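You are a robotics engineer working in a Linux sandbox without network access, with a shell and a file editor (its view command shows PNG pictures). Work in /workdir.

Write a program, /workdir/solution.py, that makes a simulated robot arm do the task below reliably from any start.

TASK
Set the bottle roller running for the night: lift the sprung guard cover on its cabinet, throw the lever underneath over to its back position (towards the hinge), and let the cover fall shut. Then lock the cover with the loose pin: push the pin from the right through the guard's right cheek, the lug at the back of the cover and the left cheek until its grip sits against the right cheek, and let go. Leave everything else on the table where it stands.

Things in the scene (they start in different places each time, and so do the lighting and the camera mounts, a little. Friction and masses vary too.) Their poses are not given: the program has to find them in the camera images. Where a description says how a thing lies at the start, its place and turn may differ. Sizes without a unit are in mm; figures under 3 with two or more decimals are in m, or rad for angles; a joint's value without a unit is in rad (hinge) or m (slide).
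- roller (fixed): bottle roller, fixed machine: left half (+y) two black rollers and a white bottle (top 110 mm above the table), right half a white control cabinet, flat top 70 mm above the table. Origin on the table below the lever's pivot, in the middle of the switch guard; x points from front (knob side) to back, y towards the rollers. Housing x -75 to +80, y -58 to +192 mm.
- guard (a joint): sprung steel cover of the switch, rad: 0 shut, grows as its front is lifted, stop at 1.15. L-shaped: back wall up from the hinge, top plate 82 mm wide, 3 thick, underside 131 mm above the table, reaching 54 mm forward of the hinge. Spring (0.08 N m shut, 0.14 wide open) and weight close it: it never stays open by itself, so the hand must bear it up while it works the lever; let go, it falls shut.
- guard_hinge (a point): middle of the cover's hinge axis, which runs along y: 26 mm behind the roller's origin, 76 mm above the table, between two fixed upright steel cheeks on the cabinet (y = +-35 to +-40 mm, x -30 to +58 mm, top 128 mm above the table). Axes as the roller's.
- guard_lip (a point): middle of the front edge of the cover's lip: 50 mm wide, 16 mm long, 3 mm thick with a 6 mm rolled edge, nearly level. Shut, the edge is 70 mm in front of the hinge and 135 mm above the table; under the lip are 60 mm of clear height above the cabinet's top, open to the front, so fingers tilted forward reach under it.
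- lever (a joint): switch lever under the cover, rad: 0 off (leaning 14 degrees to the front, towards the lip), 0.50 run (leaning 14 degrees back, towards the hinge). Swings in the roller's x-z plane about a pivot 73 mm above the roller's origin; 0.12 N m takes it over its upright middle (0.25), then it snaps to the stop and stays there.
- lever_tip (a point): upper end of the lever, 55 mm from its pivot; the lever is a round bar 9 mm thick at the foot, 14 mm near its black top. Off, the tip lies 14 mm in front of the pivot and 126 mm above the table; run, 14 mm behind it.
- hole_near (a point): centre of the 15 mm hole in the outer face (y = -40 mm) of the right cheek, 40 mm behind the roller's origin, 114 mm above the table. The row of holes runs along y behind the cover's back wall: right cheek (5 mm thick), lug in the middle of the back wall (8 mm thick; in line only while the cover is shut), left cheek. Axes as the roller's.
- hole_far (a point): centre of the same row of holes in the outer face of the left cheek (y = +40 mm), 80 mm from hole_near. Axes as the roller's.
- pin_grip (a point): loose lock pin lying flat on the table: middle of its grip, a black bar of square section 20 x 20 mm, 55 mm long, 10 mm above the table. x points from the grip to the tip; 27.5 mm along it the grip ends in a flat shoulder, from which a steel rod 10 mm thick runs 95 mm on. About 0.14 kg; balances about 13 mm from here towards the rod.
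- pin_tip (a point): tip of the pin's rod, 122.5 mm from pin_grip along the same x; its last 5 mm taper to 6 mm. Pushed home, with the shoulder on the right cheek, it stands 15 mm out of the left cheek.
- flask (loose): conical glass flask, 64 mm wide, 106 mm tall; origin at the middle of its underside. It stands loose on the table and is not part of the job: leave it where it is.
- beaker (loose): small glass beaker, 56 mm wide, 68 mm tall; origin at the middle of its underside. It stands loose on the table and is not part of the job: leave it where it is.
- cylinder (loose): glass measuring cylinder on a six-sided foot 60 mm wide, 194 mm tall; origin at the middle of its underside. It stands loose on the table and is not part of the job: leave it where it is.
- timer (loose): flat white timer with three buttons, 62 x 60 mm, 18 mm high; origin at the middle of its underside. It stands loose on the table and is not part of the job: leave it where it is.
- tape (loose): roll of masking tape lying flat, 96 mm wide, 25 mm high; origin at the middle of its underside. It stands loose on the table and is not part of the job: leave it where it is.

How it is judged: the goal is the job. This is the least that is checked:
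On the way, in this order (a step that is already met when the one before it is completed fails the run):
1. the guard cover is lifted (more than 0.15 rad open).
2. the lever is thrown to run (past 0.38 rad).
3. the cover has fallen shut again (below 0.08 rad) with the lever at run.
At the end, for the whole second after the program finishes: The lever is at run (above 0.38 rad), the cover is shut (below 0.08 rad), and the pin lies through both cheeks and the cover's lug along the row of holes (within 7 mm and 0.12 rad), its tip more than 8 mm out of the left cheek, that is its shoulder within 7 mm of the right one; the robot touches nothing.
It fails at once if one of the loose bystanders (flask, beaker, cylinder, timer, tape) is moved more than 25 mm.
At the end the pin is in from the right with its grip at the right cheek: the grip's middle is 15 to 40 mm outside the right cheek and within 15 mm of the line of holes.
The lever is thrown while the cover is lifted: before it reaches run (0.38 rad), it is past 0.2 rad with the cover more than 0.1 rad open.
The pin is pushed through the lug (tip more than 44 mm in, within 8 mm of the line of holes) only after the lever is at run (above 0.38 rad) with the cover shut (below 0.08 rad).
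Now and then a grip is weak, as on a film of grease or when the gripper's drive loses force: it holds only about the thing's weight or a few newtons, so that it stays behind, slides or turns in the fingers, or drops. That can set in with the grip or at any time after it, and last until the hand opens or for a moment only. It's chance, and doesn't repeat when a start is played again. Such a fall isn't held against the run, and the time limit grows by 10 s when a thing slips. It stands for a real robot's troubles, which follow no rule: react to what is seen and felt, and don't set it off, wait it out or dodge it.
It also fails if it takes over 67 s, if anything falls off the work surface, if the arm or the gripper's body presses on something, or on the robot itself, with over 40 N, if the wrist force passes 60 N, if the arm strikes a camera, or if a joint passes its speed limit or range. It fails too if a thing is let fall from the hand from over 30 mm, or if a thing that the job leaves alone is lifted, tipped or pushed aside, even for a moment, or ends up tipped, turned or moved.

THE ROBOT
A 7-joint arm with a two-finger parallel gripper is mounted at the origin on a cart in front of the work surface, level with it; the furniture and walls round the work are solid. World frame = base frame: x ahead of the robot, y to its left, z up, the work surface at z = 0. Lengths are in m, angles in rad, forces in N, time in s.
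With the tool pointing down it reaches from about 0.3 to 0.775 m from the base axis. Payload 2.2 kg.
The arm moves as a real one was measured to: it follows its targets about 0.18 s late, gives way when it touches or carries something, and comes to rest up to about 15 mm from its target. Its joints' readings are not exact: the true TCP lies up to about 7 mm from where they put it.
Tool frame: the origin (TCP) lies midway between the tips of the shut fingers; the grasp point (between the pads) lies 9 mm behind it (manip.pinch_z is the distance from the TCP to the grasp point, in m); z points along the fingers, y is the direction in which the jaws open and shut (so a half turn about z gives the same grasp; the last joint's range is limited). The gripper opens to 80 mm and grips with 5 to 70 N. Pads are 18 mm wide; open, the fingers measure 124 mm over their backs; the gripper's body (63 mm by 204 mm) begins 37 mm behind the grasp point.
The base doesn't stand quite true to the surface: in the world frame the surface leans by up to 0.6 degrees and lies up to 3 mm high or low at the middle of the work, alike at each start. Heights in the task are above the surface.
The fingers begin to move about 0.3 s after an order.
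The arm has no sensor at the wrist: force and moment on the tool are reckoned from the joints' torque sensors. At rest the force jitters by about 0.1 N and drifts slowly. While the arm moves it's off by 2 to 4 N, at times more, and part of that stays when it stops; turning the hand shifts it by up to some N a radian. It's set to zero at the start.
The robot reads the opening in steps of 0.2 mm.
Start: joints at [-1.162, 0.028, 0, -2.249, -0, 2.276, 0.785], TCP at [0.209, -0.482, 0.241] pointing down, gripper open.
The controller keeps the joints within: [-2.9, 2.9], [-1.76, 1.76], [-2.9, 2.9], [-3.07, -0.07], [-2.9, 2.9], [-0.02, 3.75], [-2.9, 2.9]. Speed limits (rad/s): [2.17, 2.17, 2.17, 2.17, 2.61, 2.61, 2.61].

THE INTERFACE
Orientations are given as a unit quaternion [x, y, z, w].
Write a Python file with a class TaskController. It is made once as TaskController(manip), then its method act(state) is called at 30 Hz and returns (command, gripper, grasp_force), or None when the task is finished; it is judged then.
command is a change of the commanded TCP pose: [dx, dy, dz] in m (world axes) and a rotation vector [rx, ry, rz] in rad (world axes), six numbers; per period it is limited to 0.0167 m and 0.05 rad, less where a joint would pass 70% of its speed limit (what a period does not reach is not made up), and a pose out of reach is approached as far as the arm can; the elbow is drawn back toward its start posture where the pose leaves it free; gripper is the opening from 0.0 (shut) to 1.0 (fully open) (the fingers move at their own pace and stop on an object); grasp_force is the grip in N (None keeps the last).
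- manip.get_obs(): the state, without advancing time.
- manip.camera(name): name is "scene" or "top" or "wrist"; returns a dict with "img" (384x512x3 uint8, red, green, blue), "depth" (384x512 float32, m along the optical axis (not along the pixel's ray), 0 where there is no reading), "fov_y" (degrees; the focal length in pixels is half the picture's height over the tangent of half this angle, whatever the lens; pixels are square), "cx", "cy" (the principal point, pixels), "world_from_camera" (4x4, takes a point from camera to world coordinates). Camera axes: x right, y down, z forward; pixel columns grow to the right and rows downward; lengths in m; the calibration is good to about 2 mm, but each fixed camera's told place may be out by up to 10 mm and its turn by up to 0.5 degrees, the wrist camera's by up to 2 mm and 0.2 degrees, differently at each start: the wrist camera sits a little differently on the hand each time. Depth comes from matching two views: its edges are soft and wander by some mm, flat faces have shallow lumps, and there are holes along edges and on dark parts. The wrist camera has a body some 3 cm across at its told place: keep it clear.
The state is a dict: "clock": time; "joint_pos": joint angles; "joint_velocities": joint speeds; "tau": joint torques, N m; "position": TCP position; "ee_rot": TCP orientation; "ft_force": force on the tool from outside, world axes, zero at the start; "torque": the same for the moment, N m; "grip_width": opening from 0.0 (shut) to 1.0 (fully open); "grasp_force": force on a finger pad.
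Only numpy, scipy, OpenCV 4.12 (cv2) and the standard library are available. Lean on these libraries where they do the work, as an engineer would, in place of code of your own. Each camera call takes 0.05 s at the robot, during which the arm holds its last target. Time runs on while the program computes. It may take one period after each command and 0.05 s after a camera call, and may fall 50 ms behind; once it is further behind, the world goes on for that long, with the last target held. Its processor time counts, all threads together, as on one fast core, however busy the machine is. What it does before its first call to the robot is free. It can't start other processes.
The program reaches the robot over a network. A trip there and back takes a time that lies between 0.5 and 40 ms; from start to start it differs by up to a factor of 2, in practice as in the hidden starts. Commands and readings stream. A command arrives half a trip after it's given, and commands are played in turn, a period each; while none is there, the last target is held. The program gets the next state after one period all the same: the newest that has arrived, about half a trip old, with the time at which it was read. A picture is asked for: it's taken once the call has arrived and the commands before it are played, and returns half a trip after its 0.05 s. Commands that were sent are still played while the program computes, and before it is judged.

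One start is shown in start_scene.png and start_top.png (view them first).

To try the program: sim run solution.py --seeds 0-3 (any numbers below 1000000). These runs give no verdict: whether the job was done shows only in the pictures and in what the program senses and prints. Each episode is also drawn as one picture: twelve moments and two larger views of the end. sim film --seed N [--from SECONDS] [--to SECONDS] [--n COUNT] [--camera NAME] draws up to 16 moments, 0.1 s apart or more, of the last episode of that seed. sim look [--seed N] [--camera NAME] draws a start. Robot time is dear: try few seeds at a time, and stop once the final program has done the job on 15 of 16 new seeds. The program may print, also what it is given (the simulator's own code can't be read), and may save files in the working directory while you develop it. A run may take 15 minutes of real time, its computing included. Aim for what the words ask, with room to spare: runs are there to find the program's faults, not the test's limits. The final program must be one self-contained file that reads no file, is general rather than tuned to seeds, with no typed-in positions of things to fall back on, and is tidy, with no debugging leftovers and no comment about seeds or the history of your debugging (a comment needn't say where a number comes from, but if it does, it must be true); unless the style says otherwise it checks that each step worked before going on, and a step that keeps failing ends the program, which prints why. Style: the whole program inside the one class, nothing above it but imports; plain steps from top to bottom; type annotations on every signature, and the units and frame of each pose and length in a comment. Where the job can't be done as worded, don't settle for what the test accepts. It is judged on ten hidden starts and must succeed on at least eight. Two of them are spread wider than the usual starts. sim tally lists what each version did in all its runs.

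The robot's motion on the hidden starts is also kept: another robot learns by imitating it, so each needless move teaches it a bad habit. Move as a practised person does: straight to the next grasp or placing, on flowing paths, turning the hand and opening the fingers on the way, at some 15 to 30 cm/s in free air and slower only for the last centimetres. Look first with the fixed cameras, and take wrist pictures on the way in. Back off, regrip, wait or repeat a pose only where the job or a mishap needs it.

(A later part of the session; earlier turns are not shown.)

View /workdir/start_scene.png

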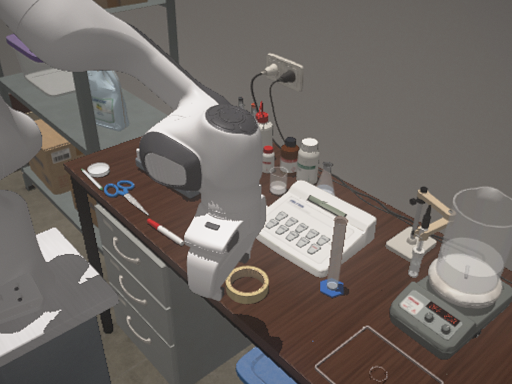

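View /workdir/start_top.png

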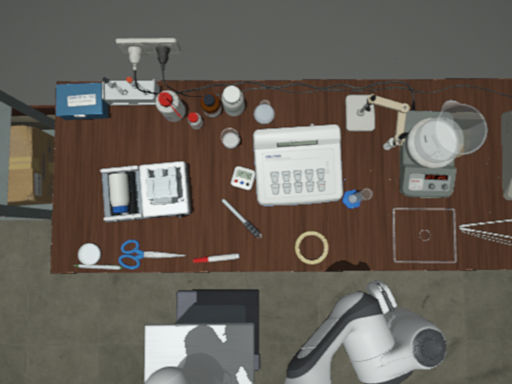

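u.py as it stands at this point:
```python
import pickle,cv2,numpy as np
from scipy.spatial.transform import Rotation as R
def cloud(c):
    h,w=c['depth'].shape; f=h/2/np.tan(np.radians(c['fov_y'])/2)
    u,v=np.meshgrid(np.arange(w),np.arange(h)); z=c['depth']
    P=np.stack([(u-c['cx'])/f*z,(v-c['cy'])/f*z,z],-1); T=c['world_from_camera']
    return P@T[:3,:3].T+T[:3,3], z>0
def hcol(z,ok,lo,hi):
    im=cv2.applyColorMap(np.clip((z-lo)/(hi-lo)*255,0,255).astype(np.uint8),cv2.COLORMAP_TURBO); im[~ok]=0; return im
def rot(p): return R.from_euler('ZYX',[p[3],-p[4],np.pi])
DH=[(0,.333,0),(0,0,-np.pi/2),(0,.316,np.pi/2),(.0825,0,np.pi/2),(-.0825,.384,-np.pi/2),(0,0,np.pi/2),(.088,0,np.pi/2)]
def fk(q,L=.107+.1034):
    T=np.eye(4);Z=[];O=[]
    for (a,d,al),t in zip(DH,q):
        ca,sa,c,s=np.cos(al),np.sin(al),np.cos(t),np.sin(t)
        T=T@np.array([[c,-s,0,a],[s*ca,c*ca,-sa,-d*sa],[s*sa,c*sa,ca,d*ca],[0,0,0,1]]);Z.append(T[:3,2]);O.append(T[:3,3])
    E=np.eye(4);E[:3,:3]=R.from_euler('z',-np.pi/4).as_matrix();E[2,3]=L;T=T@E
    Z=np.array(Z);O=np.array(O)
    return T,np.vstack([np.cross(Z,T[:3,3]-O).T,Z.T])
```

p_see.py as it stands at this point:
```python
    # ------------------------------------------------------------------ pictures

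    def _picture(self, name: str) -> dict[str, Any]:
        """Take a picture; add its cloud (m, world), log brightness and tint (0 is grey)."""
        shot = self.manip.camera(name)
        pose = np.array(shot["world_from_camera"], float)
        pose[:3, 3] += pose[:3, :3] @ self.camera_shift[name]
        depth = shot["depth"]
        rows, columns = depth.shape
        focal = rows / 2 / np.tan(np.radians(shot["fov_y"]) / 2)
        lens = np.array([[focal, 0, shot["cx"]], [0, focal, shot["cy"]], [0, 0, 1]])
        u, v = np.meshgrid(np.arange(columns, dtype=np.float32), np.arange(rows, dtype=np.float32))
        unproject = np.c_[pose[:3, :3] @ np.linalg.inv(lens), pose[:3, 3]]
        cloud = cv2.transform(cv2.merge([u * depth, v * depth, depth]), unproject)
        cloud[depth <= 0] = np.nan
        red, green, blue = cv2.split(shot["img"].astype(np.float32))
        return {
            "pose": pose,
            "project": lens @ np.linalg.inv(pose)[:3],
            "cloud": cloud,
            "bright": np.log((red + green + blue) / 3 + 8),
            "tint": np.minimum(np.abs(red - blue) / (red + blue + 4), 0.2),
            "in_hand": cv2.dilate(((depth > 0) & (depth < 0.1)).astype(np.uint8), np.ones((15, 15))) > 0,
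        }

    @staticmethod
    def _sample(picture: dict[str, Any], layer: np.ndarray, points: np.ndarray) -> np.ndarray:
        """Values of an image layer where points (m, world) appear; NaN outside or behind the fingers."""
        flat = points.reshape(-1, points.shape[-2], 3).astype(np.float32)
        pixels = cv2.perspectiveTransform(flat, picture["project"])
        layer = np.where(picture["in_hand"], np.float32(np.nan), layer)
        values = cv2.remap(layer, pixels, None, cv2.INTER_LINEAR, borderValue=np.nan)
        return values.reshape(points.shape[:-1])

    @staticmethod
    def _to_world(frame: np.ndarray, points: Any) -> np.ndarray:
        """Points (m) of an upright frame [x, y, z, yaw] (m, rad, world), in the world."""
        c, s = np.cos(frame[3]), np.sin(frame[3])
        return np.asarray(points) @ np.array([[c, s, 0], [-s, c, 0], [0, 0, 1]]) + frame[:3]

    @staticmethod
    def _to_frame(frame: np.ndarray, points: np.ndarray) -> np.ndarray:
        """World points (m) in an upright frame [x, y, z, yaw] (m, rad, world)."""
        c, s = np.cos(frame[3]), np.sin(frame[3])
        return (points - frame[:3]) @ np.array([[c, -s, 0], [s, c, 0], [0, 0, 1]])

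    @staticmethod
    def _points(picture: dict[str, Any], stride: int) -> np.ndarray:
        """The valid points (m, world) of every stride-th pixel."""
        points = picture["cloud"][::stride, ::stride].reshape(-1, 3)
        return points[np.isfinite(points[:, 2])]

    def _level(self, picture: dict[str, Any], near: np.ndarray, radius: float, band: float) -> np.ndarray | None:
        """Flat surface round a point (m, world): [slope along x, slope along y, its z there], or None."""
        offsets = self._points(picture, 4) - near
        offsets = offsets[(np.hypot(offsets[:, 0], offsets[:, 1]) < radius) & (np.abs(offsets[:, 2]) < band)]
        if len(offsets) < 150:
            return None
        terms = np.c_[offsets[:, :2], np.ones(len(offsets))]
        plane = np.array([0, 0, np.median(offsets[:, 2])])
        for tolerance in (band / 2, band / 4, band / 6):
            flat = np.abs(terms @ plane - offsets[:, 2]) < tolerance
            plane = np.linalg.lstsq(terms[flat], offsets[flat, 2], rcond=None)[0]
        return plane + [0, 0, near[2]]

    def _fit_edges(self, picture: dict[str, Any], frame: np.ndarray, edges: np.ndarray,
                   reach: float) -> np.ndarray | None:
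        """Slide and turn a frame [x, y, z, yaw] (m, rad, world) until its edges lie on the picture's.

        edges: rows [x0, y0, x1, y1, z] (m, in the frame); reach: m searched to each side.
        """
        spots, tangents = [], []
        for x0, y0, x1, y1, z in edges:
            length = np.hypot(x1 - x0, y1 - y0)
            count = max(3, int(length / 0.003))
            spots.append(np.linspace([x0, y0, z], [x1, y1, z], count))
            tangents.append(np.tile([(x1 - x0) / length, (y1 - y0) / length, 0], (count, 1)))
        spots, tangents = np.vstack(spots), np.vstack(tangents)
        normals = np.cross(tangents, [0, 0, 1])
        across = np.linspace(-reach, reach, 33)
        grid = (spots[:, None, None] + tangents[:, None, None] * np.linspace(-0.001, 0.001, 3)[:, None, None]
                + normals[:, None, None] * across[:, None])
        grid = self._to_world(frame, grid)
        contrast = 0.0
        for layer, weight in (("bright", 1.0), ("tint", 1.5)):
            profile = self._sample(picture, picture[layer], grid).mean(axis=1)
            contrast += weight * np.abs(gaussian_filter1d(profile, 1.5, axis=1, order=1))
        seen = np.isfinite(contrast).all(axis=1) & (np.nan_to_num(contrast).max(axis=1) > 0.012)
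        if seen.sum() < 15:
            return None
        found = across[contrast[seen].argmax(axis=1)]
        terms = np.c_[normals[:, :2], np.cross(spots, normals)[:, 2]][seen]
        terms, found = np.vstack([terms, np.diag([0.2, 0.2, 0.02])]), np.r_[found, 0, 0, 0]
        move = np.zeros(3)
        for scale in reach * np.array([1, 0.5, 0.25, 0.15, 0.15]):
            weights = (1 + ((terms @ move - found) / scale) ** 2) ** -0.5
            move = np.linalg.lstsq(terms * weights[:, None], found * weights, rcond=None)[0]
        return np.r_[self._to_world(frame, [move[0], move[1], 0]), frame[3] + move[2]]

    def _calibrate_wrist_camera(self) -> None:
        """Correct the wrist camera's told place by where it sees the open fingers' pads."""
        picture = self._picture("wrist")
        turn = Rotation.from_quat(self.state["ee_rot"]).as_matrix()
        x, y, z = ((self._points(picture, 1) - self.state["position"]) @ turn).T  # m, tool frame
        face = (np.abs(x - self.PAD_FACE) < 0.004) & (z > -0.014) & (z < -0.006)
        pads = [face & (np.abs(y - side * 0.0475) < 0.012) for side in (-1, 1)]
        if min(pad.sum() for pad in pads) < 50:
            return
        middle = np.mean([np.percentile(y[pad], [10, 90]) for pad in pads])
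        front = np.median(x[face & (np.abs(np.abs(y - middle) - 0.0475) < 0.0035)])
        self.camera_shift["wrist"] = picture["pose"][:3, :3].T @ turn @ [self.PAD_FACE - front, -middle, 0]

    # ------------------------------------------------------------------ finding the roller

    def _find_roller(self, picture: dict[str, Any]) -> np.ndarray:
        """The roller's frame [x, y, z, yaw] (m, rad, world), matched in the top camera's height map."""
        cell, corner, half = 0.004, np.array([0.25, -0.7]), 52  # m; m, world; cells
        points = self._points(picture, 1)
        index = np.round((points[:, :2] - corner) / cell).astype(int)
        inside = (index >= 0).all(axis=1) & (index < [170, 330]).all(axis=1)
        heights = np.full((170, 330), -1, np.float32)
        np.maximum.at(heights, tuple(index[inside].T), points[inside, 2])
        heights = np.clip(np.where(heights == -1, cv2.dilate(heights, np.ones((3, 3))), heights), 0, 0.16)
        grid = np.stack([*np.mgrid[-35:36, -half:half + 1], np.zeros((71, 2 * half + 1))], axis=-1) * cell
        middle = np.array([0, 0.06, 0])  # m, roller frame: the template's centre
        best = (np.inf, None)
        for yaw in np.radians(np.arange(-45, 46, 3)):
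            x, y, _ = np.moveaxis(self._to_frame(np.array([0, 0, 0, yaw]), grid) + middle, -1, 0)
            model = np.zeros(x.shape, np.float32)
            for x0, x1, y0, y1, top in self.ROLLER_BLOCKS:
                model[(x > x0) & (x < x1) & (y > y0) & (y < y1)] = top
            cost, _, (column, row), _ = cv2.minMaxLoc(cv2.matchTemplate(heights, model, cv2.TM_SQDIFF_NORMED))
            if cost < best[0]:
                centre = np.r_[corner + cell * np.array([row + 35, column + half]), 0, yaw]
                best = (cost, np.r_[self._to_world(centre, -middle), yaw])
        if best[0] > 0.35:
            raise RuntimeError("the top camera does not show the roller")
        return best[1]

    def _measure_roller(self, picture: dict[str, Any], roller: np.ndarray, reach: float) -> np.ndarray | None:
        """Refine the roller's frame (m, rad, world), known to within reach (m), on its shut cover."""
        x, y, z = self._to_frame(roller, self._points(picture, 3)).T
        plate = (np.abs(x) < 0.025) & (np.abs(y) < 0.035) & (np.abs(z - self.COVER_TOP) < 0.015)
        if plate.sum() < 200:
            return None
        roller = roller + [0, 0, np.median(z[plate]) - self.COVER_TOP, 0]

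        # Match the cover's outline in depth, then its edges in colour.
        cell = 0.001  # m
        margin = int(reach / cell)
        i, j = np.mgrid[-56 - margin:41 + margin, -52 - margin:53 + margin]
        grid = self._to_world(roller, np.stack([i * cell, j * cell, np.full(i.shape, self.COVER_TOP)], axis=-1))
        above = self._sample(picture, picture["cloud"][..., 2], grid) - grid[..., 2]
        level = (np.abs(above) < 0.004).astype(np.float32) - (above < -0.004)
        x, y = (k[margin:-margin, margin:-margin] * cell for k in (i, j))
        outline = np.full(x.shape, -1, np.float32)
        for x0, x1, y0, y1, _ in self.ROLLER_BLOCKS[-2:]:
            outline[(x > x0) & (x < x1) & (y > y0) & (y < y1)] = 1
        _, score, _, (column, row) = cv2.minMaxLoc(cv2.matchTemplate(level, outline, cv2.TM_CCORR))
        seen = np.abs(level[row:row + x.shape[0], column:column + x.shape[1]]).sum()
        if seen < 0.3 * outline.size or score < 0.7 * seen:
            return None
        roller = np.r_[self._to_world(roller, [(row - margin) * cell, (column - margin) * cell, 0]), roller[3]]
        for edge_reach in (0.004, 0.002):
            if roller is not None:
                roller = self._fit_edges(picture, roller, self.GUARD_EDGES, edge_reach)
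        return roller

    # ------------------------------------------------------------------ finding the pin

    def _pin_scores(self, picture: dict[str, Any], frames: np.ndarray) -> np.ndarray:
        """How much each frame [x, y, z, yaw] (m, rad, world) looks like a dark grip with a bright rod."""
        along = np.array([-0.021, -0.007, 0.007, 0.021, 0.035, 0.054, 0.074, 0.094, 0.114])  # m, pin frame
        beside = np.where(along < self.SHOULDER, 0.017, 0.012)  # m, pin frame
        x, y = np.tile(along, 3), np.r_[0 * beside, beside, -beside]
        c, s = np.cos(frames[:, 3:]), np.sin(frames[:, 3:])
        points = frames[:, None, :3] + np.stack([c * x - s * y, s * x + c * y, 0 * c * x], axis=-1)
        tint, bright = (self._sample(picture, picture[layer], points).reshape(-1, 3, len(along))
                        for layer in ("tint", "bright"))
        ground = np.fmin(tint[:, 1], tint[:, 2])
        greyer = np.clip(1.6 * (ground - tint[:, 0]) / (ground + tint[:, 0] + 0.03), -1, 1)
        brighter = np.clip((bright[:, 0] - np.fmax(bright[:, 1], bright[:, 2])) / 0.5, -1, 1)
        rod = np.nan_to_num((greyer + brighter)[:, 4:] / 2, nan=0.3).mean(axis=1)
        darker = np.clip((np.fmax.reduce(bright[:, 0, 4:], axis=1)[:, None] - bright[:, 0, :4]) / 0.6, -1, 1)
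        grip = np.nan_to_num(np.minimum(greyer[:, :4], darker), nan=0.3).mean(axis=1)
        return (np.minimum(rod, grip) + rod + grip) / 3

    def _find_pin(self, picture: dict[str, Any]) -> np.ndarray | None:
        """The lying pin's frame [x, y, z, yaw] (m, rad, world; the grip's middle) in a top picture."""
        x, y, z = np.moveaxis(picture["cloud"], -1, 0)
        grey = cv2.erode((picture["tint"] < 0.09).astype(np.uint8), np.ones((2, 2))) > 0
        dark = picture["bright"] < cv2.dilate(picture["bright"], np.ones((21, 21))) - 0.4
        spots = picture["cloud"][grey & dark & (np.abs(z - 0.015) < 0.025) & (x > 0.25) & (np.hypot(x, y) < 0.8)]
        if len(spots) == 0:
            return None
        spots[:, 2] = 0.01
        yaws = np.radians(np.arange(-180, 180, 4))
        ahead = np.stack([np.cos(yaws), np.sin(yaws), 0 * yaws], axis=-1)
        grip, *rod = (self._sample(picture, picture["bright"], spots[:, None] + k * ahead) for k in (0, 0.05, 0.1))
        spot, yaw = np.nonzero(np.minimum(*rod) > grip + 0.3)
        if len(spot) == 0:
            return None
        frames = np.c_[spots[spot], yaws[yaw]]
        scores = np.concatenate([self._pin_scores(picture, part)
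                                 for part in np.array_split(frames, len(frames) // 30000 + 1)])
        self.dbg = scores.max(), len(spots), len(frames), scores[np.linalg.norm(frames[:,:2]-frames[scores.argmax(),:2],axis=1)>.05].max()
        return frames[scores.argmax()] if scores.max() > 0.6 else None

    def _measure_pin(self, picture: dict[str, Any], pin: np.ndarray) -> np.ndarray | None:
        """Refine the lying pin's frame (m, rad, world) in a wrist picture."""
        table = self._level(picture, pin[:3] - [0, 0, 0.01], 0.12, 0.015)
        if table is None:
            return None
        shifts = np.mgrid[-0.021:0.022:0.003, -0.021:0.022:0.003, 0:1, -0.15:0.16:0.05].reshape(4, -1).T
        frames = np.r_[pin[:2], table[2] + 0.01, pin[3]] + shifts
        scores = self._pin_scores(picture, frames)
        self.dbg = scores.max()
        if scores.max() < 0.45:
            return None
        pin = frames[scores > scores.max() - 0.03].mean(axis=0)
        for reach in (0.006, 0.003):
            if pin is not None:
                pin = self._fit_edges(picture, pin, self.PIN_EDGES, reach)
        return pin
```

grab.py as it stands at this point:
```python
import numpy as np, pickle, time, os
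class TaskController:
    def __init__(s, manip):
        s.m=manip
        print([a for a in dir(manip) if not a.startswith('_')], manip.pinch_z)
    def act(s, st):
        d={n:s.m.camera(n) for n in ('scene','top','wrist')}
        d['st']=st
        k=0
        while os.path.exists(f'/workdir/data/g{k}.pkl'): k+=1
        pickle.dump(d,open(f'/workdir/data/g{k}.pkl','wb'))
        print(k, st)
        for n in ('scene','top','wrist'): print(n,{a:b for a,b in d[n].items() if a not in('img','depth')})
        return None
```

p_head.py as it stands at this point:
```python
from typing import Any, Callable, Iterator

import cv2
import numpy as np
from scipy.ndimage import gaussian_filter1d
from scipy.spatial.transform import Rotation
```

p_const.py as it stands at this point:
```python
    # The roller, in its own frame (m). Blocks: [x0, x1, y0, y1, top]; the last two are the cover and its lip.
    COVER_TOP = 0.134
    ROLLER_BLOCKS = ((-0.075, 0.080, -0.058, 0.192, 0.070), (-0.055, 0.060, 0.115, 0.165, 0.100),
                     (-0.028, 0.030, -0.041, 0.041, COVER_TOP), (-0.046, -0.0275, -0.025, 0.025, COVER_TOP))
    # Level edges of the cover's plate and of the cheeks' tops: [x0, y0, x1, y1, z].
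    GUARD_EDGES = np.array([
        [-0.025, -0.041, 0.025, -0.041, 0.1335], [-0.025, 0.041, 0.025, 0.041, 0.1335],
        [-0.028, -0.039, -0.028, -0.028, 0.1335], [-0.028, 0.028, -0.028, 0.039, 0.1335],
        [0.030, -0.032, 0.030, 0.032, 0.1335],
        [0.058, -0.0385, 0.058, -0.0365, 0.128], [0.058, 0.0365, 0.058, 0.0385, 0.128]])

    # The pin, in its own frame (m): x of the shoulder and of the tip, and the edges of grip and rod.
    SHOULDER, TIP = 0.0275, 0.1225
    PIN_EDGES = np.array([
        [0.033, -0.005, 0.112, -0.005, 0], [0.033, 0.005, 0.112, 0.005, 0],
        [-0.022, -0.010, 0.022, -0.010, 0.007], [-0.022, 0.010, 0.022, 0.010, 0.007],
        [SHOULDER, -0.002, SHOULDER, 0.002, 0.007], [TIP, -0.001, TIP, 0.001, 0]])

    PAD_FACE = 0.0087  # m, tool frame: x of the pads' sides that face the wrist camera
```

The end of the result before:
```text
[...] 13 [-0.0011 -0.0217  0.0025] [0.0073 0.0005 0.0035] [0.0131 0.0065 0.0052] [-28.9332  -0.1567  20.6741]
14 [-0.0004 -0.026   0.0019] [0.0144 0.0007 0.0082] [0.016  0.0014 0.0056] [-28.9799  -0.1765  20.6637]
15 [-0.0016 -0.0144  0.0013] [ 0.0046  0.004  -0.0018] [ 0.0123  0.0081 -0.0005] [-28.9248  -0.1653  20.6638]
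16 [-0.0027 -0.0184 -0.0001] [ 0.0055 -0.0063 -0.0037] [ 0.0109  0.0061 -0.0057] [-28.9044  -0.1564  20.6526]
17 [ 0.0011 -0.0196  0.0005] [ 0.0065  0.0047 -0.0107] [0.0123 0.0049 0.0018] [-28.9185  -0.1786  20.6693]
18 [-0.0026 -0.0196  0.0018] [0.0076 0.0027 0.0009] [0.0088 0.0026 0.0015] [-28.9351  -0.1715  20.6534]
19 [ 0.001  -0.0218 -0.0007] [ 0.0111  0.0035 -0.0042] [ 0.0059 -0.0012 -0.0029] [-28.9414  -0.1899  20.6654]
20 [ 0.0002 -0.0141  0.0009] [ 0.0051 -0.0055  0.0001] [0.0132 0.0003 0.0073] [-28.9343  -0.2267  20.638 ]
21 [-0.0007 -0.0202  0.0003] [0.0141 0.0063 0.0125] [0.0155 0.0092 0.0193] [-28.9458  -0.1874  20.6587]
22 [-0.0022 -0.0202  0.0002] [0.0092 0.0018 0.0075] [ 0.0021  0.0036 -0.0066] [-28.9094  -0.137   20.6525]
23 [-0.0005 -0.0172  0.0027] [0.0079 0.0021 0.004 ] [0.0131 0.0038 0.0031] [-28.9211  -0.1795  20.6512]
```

```bash
cd /workdir; cat > p_arm.py <<'E'
    # The arm: modified Denavit-Hartenberg rows [a (m), d (m), alpha (rad)], the last one out to the TCP.
    LINKS = ((0, 0.333, 0), (0, 0, -np.pi / 2), (0, 0.316, np.pi / 2), (0.0825, 0, np.pi / 2),
             (-0.0825, 0.384, -np.pi / 2), (0, 0, np.pi / 2), (0.088, 0, np.pi / 2), (0, 0.2192, 0))
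    JOINT_OFFSETS = np.array([0, 0.0004, 0.0025, -0.0023, 0.0237, -0.0104, -0.0136])  # rad, true angle minus reading
    JOINT_SPEEDS = np.array([2.17, 2.17, 2.17, 2.17, 2.61, 2.61, 2.61])  # rad/s
    PERIOD = 1 / 30  # s
E
cat > p_move.py <<'E'
    # ------------------------------------------------------------------ moving

    def _kinematics(self, joints: np.ndarray) -> tuple[np.ndarray, np.ndarray]:
        """The tool's 4x4 pose (m, world) and its Jacobian (world axes) for joint angles (rad)."""
        pose, axes, origins = np.eye(4), [], []
        for (a, d, alpha), angle in zip(self.LINKS, [*joints, -np.pi / 4]):
            ca, sa, c, s = np.cos(alpha), np.sin(alpha), np.cos(angle), np.sin(angle)
            pose = pose @ [[c, -s, 0, a], [s * ca, c * ca, -sa, -d * sa], [s * sa, c * sa, ca, d * ca], [0, 0, 0, 1]]
            axes.append(pose[:3, 2])
            origins.append(pose[:3, 3])
        axes, origins = np.array(axes[:7]), np.array(origins[:7])
        return pose, np.vstack([np.cross(axes, pose[:3, 3] - origins).T, axes.T])

    @staticmethod
    def _matrix(pose: np.ndarray) -> np.ndarray:
        """A hand pose [x, y, z, yaw, tilt, roll] (m, rad, world) as a 4x4 matrix."""
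        matrix = np.eye(4)
        matrix[:3, :3] = Rotation.from_euler("ZYX", [pose[3], -pose[4], np.pi + pose[5]]).as_matrix()
        matrix[:3, 3] = pose[:3]
        return matrix

    @staticmethod
    def _change(start: np.ndarray, end: np.ndarray) -> np.ndarray:
        """Shift (m) and rotation vector (rad), world axes, from one 4x4 pose to another."""
        return np.r_[end[:3, 3] - start[:3, 3], Rotation.from_matrix(end[:3, :3] @ start[:3, :3].T).as_rotvec()]

    @staticmethod
    def _changed(start: np.ndarray, change: np.ndarray) -> np.ndarray:
        """A 4x4 pose after a shift (m) and a rotation vector (rad), world axes."""
        end = start.copy()
        end[:3, :3] = Rotation.from_rotvec(change[3:]).as_matrix() @ start[:3, :3]
        end[:3, 3] += change[:3]
        return end

    def _head_for(self, goal: np.ndarray, speed: float = 0.28, ramp: float = 0.45, at_least: float = 0.0) -> None:
        """Add a stroke to a hand pose (m, rad, world); it blends with the strokes still under way.

        speed: m/s; ramp: s to gather speed and to lose it; at_least: s, shortest duration.
        """
        change = goal - self.goal
        cruise = max(np.linalg.norm(change[:3]) / speed, np.linalg.norm(change[3:]) / 1.3, ramp, at_least - ramp)
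        self.strokes.append((change, self.path_time, cruise, ramp))
        self.goal = np.array(goal, float)

    def _planned(self, time: float) -> np.ndarray:
        """The hand pose (m, rad, world) that the strokes add up to at a time (s) along the path."""
        pose = self.goal.copy()
        for change, start, cruise, ramp in self.strokes:
            since = np.clip(time - start, 0, cruise + ramp) - np.array([0, cruise])
            rising = np.clip(since, 0, ramp)
            run = rising / 2 - ramp / (2 * np.pi) * np.sin(np.pi * rising / ramp) + np.maximum(since - ramp, 0)
            pose -= change * (1 - (run[0] - run[1]) / cruise)
        return pose

    def _time_left(self) -> float:
        """Time (s) until the last stroke ends."""
        return max((start + cruise + ramp - self.path_time for _, start, cruise, ramp in self.strokes), default=0.0)

    def _step(self) -> Iterator[tuple]:
        """Play one period of the path, trimming out the arm's friction and sag."""
        # Slow the path where a joint would go too fast, as the robot drops what it cannot do in a period.
        to_joints = np.linalg.pinv(self.jacobian, rcond=1e-3)
        now = self._matrix(self._planned(self.path_time))
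        wanted = self._change(now, self._matrix(self._planned(self.path_time + self.PERIOD)))
        joint_speeds = to_joints @ wanted / self.PERIOD
        self.path_time += self.PERIOD / max(1.0, np.abs(joint_speeds / self.JOINT_SPEEDS).max() / 0.6,
                                            np.linalg.norm(wanted[3:]) / 0.046)
        plan = self._planned(self.path_time)
        self.strokes = [stroke for stroke in self.strokes if sum(stroke[1:]) > self.path_time]

        # Compare the hand with where its usual lag would put it.
        clock = self.state["clock"]
        self.recent = self.recent[-30:] + [np.r_[clock, plan]]
        times, *columns = np.array(self.recent).T
        expected = np.array([np.interp(clock - self.LAGS, times, column).mean() for column in columns])
        error = self._change(self.hand, self._matrix(expected))
        moving = np.linalg.norm((plan - expected) * [1, 1, 1, 0.2, 0.2, 0.2])
        trust = 1 / (1 + (moving / 0.02) ** 2)
        self.trim += self.PERIOD * (self.KI * trust * error - 2.0 * (1 - trust) * self.trim)
        self.trim = np.clip(self.trim, -self.TRIM_LIMIT, self.TRIM_LIMIT)

        target = np.linalg.inv(self.true_from_read) @ self._changed(self._matrix(plan), self.trim + self.KP * trust * error)
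        command = self._change(self.commanded, target)
        command /= max(1.0, np.linalg.norm(command[:3]) / 0.016, np.linalg.norm(command[3:]) / 0.049)
        self.commanded = self._changed(self.commanded, command)
        yield command, self.opening / 0.08, self.GRIP_FORCE

    def _follow(self, until_left: float = 0.0) -> Iterator[tuple]:
        """Play the path until only until_left (s) of it remains."""
        while self._time_left() > until_left:
            yield from self._step()

    def _wait(self, done: Callable[[], bool], timeout: float) -> Generator[tuple, None, bool]:
        """Play the path until done() or for timeout (s); tell which."""
        end = self.state["clock"] + timeout
        while not done():
            if self.state["clock"] > end:
                return False
            yield from self._step()
        return True
E
cat > p_init.py <<'E'
    LAGS = np.array([0.07, 0.11, 0.15, 0.21, 0.33])  # s: the hand is at about the mean of its targets this long ago
    TRIM_LIMIT = np.array([0.018, 0.018, 0.018, 0.05, 0.05, 0.05])  # m, rad
    GRIP_FORCE = 50.0  # N
    KI, KP = 4.0, 0.5

    def __init__(self, manip: Any) -> None:
        self.manip = manip
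        self.camera_shift = {"top": np.zeros(3), "wrist": np.zeros(3)}  # m, camera axes: true minus told place
        self.opening = 0.08  # m, ordered gap between the pads
        self.strokes: list[tuple] = []
        self.recent: list[np.ndarray] = []  # rows [clock (s), planned hand pose]
        self.path_time = 0.0  # s
        self.trim = np.zeros(6)  # m, rad, world axes: added to the plan
        self.steps = self._job()

    def act(self, state: dict[str, Any]) -> tuple | None:
        """Read the state and give this period's command; None once the job is over."""
        self.state = state
        self.read_hand, self.jacobian = self._kinematics(state["joint_pos"])  # 4x4, m, world
        self.hand = self._kinematics(state["joint_pos"] + self.JOINT_OFFSETS)[0]  # 4x4, m, world
        self.true_from_read = self.hand @ np.linalg.inv(self.read_hand)
        try:
            return next(self.steps, None)
        except RuntimeError as why:
            print(f"Stopped: {why}.")
            return None

    def _begin(self) -> None:
        self.commanded = self.read_hand
        yaw, pitch, roll = Rotation.from_matrix(self.hand[:3, :3] @ np.diag([1, -1, -1])).as_euler("ZYX")
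        self.goal = np.r_[self.hand[:3, 3], yaw, -pitch, roll]

E
sed -i 's/Callable, Iterator/Callable, Generator, Iterator/' p_head.py
sed -i 's/(-0.028, 0.030, -0.041/(-0.0285, 0.0295, -0.041/; s/\[0.030, -0.032, 0.030, 0.032/[0.0295, -0.032, 0.0295, 0.032/; s/\[-0.028, -0.039, -0.028, -0.028, 0.1335\], \[-0.028, 0.028, -0.028,/[-0.0285, -0.039, -0.0285, -0.028, 0.1335], [-0.0285, 0.028, -0.0285,/; s/(-0.046, -0.0275/(-0.046, -0.028/' p_const.py
python3 - <<'E'
s=open('p_see.py').read()
s=s.replace('''        pose[:3, 3] += pose''','''        if name == "wrist":
            pose = self.true_from_read @ pose
        pose[:3, 3] += pose''')
s=s.replace('''turn = Rotation.from_quat(self.state["ee_rot"]).as_matrix()''','turn = self.hand[:3, :3]').replace('- self.state["position"])','- self.hand[:3, 3])')
open('p_see.py','w').write(s)
E
cat > p_dev.py <<'E'


import pickle, os, time
_Base = TaskController
class _Spy:
    def __init__(s, m, c): s.m, s.c, s.pinch_z = m, c, m.pinch_z
    def camera(s, n):
        d = s.m.camera(n); s.c.pics.append((n, d, s.c.state)); return d
    def get_obs(s): return s.m.get_obs()
class TaskController(_Base):
    def __init__(s, manip):
        s.pics=[]; s.log=[]; s.notes=[]
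        super().__init__(_Spy(manip, s))
    def act(s, st):
        try: out = super().act(st)
        except Exception:
            import traceback; print(traceback.format_exc()); out=None
        s.log.append(dict(st=st, out=out, hand=s.hand, plan=s._planned(s.path_time), trim=s.trim.copy(), cmd=s.commanded))
        if out is None or (st['clock']>64 and not hasattr(s,'saved')):
            k=0; s.saved=1
            while os.path.exists(f'/workdir/data/r{k}.pkl'): k+=1
            pickle.dump(dict(log=s.log,pics=s.pics,vars={a:b for a,b in vars(s).items() if isinstance(b,(np.ndarray,dict))}),open(f'/workdir/data/r{k}.pkl','wb')); print('saved',k)
        return out
E
cat > p_cal.py <<'E'
    def _job(self):
        self._begin(); self.KI=self.KP=0
        top=self._picture('top'); r=self._find_roller(top); self._calibrate_wrist_camera()
        def at(x,y,z,yaw,tilt,roll=0): return np.r_[self._to_world(r,[x,y,z]),r[3]+yaw,tilt,roll]
        self._head_for(np.array([.46,-.27,.19,-.6,.15,0])); yield from self._follow(.45)
        self.opening=.02
        for p in (at(-.09,0,.18,0,.5),at(-.08,0,.15,0,.5),at(-.06,0,.23,0,0),at(0,-.10,.2,1.57,.4),at(.03,-.04,.22,1.57,0),at(.02,-.04,.21,1.57,0,.2),
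                  at(.0,-.04,.22,-.2,0),at(.03,.0,.22,-1.57,0),at(.0,-.06,.24,-1.57,-.25),at(.03,-.16,.16,-1.57,0),np.array([.45,-.25,.15,-1.57,0,0]),np.array([.43,-.25,.12,0.5,0,0])):
            self._head_for(p); yield from self._follow()
            yield from self._wait(lambda:False,.6)
            self._picture('wrist')
E
mk(){ (cat p_head.py; echo "class TaskController:"; cat p_arm.py p_const.py p_init.py $1 p_move.py p_see.py p_dev.py) ; }; mk p_cal.py > cal.py; sim run cal.py --seeds 1,2
```

```text
seed 1: ran (28.23 s, 0.06 s of it while the program computed)
  peaks (forces smoothed over 0.04 s; joint_speed as a share of its limit): {'wrist_N': 1.6, 'joint_speed': 0.68}
  printed:
    saved 0
seed 2: ran (27.83 s, 0.07 s of it while the program computed)
  peaks (forces smoothed over 0.04 s; joint_speed as a share of its limit): {'wrist_N': 1.6, 'joint_speed': 0.67}
  printed:
    saved 1
seed 1 drawn, picture: /workdir/pics/film_27_1.png
seed 2 drawn, picture: /workdir/pics/film_27_2.png
2 run
```

```bash
cd /workdir; cat > dv.py <<'E'
from u import *
import sys,time
np.set_printoptions(suppress=True,linewidth=220,precision=4)
def ctl(f='cal.py'):
    g={}; exec(open(f).read(),g)
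    class M:
        pinch_z=.0088
        def camera(s,n): return s.d
    c=g['_Base'](M()); return c
def setst(c,st):
    c.state=st; c.read_hand,c.jacobian=c._kinematics(st['joint_pos']); c.hand=c._kinematics(st['joint_pos']+c.JOINT_OFFSETS)[0]; c.true_from_read=c.hand@np.linalg.inv(c.read_hand)
def pic(c,e):
    setst(c,e[2]); c.manip.d=e[1]; return c._picture(e[0])
def load(k): return pickle.load(open(f'data/r{k}.pkl','rb'))
def draw(c,pic,img,frame,edges,f=1):
    for x0,y0,x1,y1,z in edges:
        p=c._to_world(frame,[[x0,y0,z],[x1,y1,z]]); q=cv2.perspectiveTransform(p[None],pic['project'])[0]
        q=((q+.5)*f-.5)*16
        cv2.line(img,tuple(q[0].astype(int).tolist()),tuple(q[1].astype(int).tolist()),(0,255,0),1,cv2.LINE_AA,4)
def sheet(ims,n,f):
    ims=list(ims)
    while len(ims)%n: ims.append(ims[0]*0)
    cv2.imwrite(f,np.vstack([np.hstack(ims[i:i+n]) for i in range(0,len(ims),n)]))
E
cat > calfit.py <<'E'
from dv import *
from scipy.optimize import least_squares
c=ctl(); obs=[]; ims=[]
for k in (0,1):
    d=load(k); c.camera_shift=d['vars']['camera_shift']; r0=c._find_roller(pic(c,d['pics'][0]))
    for e in d['pics'][2:]:
        p=pic(c,e); r=c._measure_roller(p,r0,.025)
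        P=c._points(p,4); P=P[abs(P[:,2])<.01]; m=np.median(P,0) if len(P)>1500 else None; pl=c._level(p,m,.3,.01) if m is not None else None
        print(k,m,pl,r,e[2]['joint_pos'].round(2)); obs.append((k,e[2]['joint_pos'],m,pl,r))
        im=e[1]['img'][...,::-1].copy()
        if r is not None: draw(c,p,im,r,c.GUARD_EDGES)
        ims.append(im)
sheet(ims[:12],4,'a.png')
def f(v):
    out=[]
    for k,q,m,pl,r in obs:
        E=c._changed(np.eye(4),v[18+6*k:24+6*k])
        D=c._kinematics(q+v[:7])[0]@E@np.linalg.inv(c._kinematics(q+c.JOINT_OFFSETS)[0])
        if pl is not None:
            for dx,dy in((-.05,0),(.05,0),(0,.05),(0,-.05)):
                p=D@[m[0]+dx,m[1]+dy,pl[2]+pl[0]*dx+pl[1]*dy,1]; out.append(.5*(p[2]-v[7]-v[8]*(p[0]-.55)-v[9]*p[1]))
        if r is not None:
            p=D@[r[0],r[1],r[2]+.134,1]; out+=list(p[:3]-v[10+4*k:13+4*k]); out.append(.04*(r[3]+D[1,0]-v[13+4*k]))
    return np.r_[out,v[:7]*.02,v[8:10]*.02,v[18:]*np.tile([.5,.5,.3,.15,.15,.15],2)]*1e3
s=least_squares(f,np.zeros(30));print(s.x[:7],s.x[7:10],s.x[10:18],s.x[18:].reshape(2,6),s.fun.round(1),sep='\n')
print(np.sqrt(np.diag(np.linalg.inv(s.jac.T@s.jac)))[:7]*.3)
E
python3 calfit.py
cat > fr.py <<'E'
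from dv import *
from scipy.optimize import least_squares
c=ctl(); d=load(0); L=d['log']
t=np.array([l['st']['clock'] for l in L]); q=np.array([l['st']['joint_pos'] for l in L]); qd=np.array([l['st']['joint_velocities'] for l in L])
for i in range(1,len(L)-1):
    if t[i+1]-t[i]>.06:
        T,J=c._kinematics(q[i]); e=c._change(T,L[i]['cmd'])
        last=[ (np.sign(qd[:i,j][np.abs(qd[:i,j])>.03][-1:]).sum()) for j in range(7)]
        print('%.1f'%t[i],(e*1e3).round(1),(np.linalg.pinv(J)@e*1e3).round(1),np.array(last),L[i]['st']['ft_force'].round(1))
print(np.abs(qd).max(0), q.min(0),q.max(0))
E
python3 fr.py
```

View /workdir/a.png

```text
0 [0.5017 0.0362 0.0024] [0.0073 0.0009 0.0022] [0.5751 0.1438 0.0029 0.2292] [-0.35 -0.    0.47 -2.68 -0.72  3.17  1.43]
0 [0.5114 0.0373 0.0026] [0.0076 0.0011 0.0024] [0.5752 0.1441 0.0031 0.2283] [ 0.04  0.13  0.01 -2.54 -1.28  3.2   1.94]
0 [0.4443 0.0333 0.002 ] [0.0065 0.0042 0.0017] [0.5746 0.1448 0.0032 0.2298] [-0.05  0.04  0.3  -2.26 -0.09  2.31  0.93]
0 [0.5719 0.0596 0.0032] [0.0107 0.0021 0.0033] [0.5754 0.1445 0.0036 0.2343] [-0.21  0.31  0.19 -1.99  0.33  2.2  -1.18]
0 [0.6419 0.0494 0.0036] [0.0085 0.0025 0.0038] [0.5748 0.1451 0.0036 0.2422] [ 0.08  0.31  0.1  -1.94 -0.06  2.26 -0.76]
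0 [0.5284 0.0355 0.0031] [0.0083 0.0036 0.0028] [0.5753 0.1454 0.0037 0.2301] [ 0.13  0.38  0.05 -1.8  -0.06  2.02 -0.76]
0 [0.5775 0.0218 0.0029] [0.0074 0.0053 0.003 ] [0.575  0.145  0.0037 0.2312] [ 0.29  0.27 -0.12 -1.98  0.01  2.23  0.95]
0 [0.6491 0.1448 0.0038] [0.0093 0.0059 0.0041] [0.5753 0.1451 0.0036 0.2336] [ 0.37  0.3  -0.14 -1.93  0.03  2.23  2.37]
0 [0.5987 0.117  0.0039] [0.011  0.0059 0.0039] [0.5756 0.1442 0.004  0.2253] [ 0.13  0.26 -0.06 -1.94  0.27  2.13  2.1 ]
0 [ 0.6232 -0.009   0.0037] [0.0104 0.005  0.0038] None [ 0.07  0.44 -0.1  -1.89  0.06  2.31  2.1 ]
0 [ 0.4063 -0.2719  0.0015] [0.0115 0.0032 0.0015] None [-0.34  0.22 -0.18 -2.27  0.05  2.46  1.84]
0 [ 0.4263 -0.2526  0.0018] [0.0082 0.0014 0.0018] None [-0.61  0.22  0.06 -2.36 -0.08  2.59 -0.14]
1 [ 0.4857 -0.0199  0.0022] [0.0074 0.     0.002 ] [ 0.5598  0.072   0.0024 -0.1613] [-0.51 -0.04  0.57 -2.64 -1.11  3.04  2.08]
1 [ 0.4876 -0.0284  0.0022] [ 0.0074 -0.0001  0.002 ] [ 0.5606  0.072   0.0025 -0.1604] [-0.27  0.1   0.3  -2.55 -1.43  3.03  2.36]
1 [0.4301 0.0168 0.002 ] [0.0076 0.0019 0.0018] [ 0.5595  0.0715  0.0028 -0.1591] [-0.06  0.01  0.22 -2.31 -0.06  2.33  1.16]
1 [ 0.5296 -0.0039  0.0028] [0.0123 0.0017 0.0027] [ 0.5608  0.0726  0.0032 -0.156 ] [-0.21  0.17  0.07 -2.2   0.47  2.33 -1.08]
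1 [ 0.6333 -0.0281  0.0035] [0.0111 0.0028 0.0037] [ 0.5608  0.0732  0.0032 -0.1552] [-0.01  0.22  0.05 -2.04 -0.02  2.29 -0.57]
1 [ 0.5132 -0.0214  0.0028] [0.0108 0.0035 0.0024] [ 0.5607  0.0735  0.0032 -0.1546] [-0.    0.31  0.04 -1.9  -0.02  2.05 -0.57]
1 [ 0.5354 -0.0194  0.0029] [0.0079 0.0021 0.0028] [ 0.5599  0.0728  0.0031 -0.1551] [ 0.14  0.19 -0.09 -2.09  0.01  2.28  1.18]
1 [0.6474 0.0478 0.0036] [0.0075 0.0045 0.0038] [ 0.56    0.0735  0.0032 -0.159 ] [ 0.22  0.25 -0.12 -2.    0.01  2.27  2.6 ]
1 [0.5549 0.0508 0.0035] [0.0083 0.0043 0.0033] [ 0.5601  0.0736  0.0034 -0.1567] [ 0.03  0.14 -0.07 -2.12  0.29  2.27  2.31]
1 [ 0.5343 -0.0584  0.003 ] [0.0082 0.0031 0.0029] None [-0.05  0.3  -0.11 -2.11  0.05  2.41  2.31]
1 [ 0.4147 -0.2563  0.0016] [0.0086 0.0022 0.0016] None [-0.37  0.2  -0.14 -2.3   0.03  2.49  1.86]
1 [ 0.4317 -0.2373  0.0016] [ 0.0101 -0.0005  0.0016] None [-0.61  0.2   0.08 -2.39 -0.06  2.59 -0.17]
[-0.      0.0038  0.0027 -0.0001  0.0207 -0.0104 -0.0138]
[0.0014 0.0081 0.0007]
[ 0.5755  0.1445  0.1358  0.2336  0.5606  0.0728  0.1355 -0.1543]
[[-0.0001  0.0001  0.0006 -0.0007  0.0007  0.0003]
 [ 0.     -0.0003  0.0005  0.0015  0.0012 -0.0005]]
[ 0.  -0.   0.   0.   0.1  0.1 -0.  -0.1 -0.  -0.1 -0.1 -0.   0.  -0.  -0.3 -0.1  0.  -0.1  0.  -0.1 -0.4  0.2 -0.  -0.1 -0.1 -0.  -0.  -0.1  0.1 -0.2 -0.   0.1 -0.  -0.  -0.  -0.  -0.2  0.2  0.   0.4 -0.  -0.  -0.
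 -0.1  0.3  0.3  0.  -0.1 -0.  -0.  -0.  -0.1 -0.2 -0.1  0.1 -0.   0.   0.   0.  -0.   0.1  0.2  0.1  0.1  0.   0.1  0.1  0.   0.1 -0.7  0.2 -0.3 -0.   0.   0.  -0.   0.   0.   0.   0.   0.  -0.   0.   0.   0.   0.
  0.   0.  -0.1  0.4  0.  -0.1 -0.  -0.1 -0.1 -0.   0.6  0.1 -0.3 -0.1  0.   0.   0.1  0.  -0.4 -1.   0.  -0.1 -0.1  0.   0.  -0.  -0.2 -0.1  0.1  0.1 -0.   0.   0.  -0.   0.1  0.2  0.1  0.1 -0.   0.   0.  -0.1 -0.1
  0.3  0.1  0.1  0.   0.   0.   0.  -0.2 -0.1 -0.1  0.1  0.1  0.   0.   0.1  0.2  0.   0.  -0.1  0.1  0.1  0.1  0.1  0.1  0.2  0.   0.  -0.  -0.  -0.   0.   0.   0.   0.   0.1 -0.  -0.  -0.  -0.  -0.   0.1  0.1 -0.
  0.4 -0.2 -0.3  0.2  0.  -0.1  0.   0.2 -0.1  0.1  0.   0.  -0.2  0.2  0.2  0.2 -0.1]
[0.015  0.0016 0.0026 0.0014 0.001  0.0008 0.0028]
3.9 [  5.1  17.9   0.7  23.2 -19.1  29.4] [  -2.7   35.     3.9   39.  -155.1   21.6  132.4] [ 1.  1. -1.  1. -1.  1.  1.] [0.4 9.4 0.9]
5.6 [  5.   17.3   0.2  21.3 -16.6  27.8] [  43.3   29.7  -24.2   46.7 -113.5   23.8  116.5] [ 1.  1. -1.  1. -1.  1.  1.] [-0.5  8.6  4.4]
8.0 [ 3.3 17.1  0.3 37.8  7.2 45.4] [  7.7  17.8  12.7  21.8  44.5   0.9 -55.1] [ 1.  1. -1.  1.  1. -1. -1.] [3.7 6.8 1.5]
10.5 [ 4.1 16.2 -0.1 45.9  6.7 46.9] [ -4.3  26.   21.5  34.6  32.7 -34.  -46.5] [-1.  1. -1.  1.  1. -1. -1.] [-3.3  8.4  2.2]
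12.2 [ 2.1 13.2  3.6 -4.   8.5 19.5] [ 14.1  11.5   8.3  29.3  -6.6 -27.3   5.3] [ 1.  1. -1.  1. -1.  1.  1.] [-4.1  9.2 -0.4]
13.8 [ 3.4 14.2 -1.   6.4 30.6 17.4] [  9.6  35.3  11.4  55.6   8.3 -49.3  -4.7] [ 1.  1. -1.  1. -1. -1.  1.] [-3.1 11.4  0.4]
16.3 [ -6.8  11.9   1.6   6.  -27.8  17.5] [ 14.  -29.6   8.8 -44.7  -5.1  43.9   7.6] [ 1. -1. -1. -1. -1.  1.  1.] [1.1 6.2 0.2]
18.6 [ 4.9 16.8 -0.6 -0.1 -9.6  8. ] [15.6 20.   9.4 26.  -2.9  3.2 19.5] [ 1.  1. -1.  1.  1.  1.  1.] [-0.8 -1.4  0.2]
20.2 [ -7.7  13.7   2.1  17.  -26.8  36.3] [  7.9 -31.9  15.3 -45.7  16.6  36.3 -32.2] [-1. -1.  1.  1.  1. -1. -1.] [-0.2 -1.6 -1.8]
21.8 [  5.7  12.1  -0.2 -19.9 -23.5  17.9] [ 24.1   3.9  -0.3  -0.4 -24.1  28.9  22.4] [-1.  1. -1.  1. -1.  1. -1.] [0.2 1.3 0.7]
24.1 [ -6.8  14.    3.3 -21.5 -27.4  48.9] [ 13.  -51.5   5.9 -74.3 -22.3  59.2 -14.8] [-1. -1.  1. -1. -1.  1. -1.] [-1.1 -0.7 -1.5]
[0.5958 0.4074 0.58   0.7258 1.7681 1.4549 1.6703] [-1.1621 -0.0446 -0.2086 -2.7051 -1.2833  2.0247 -1.1787] [ 0.368   0.4389  0.5683 -1.8049  0.3345  3.1982  2.3673]
```

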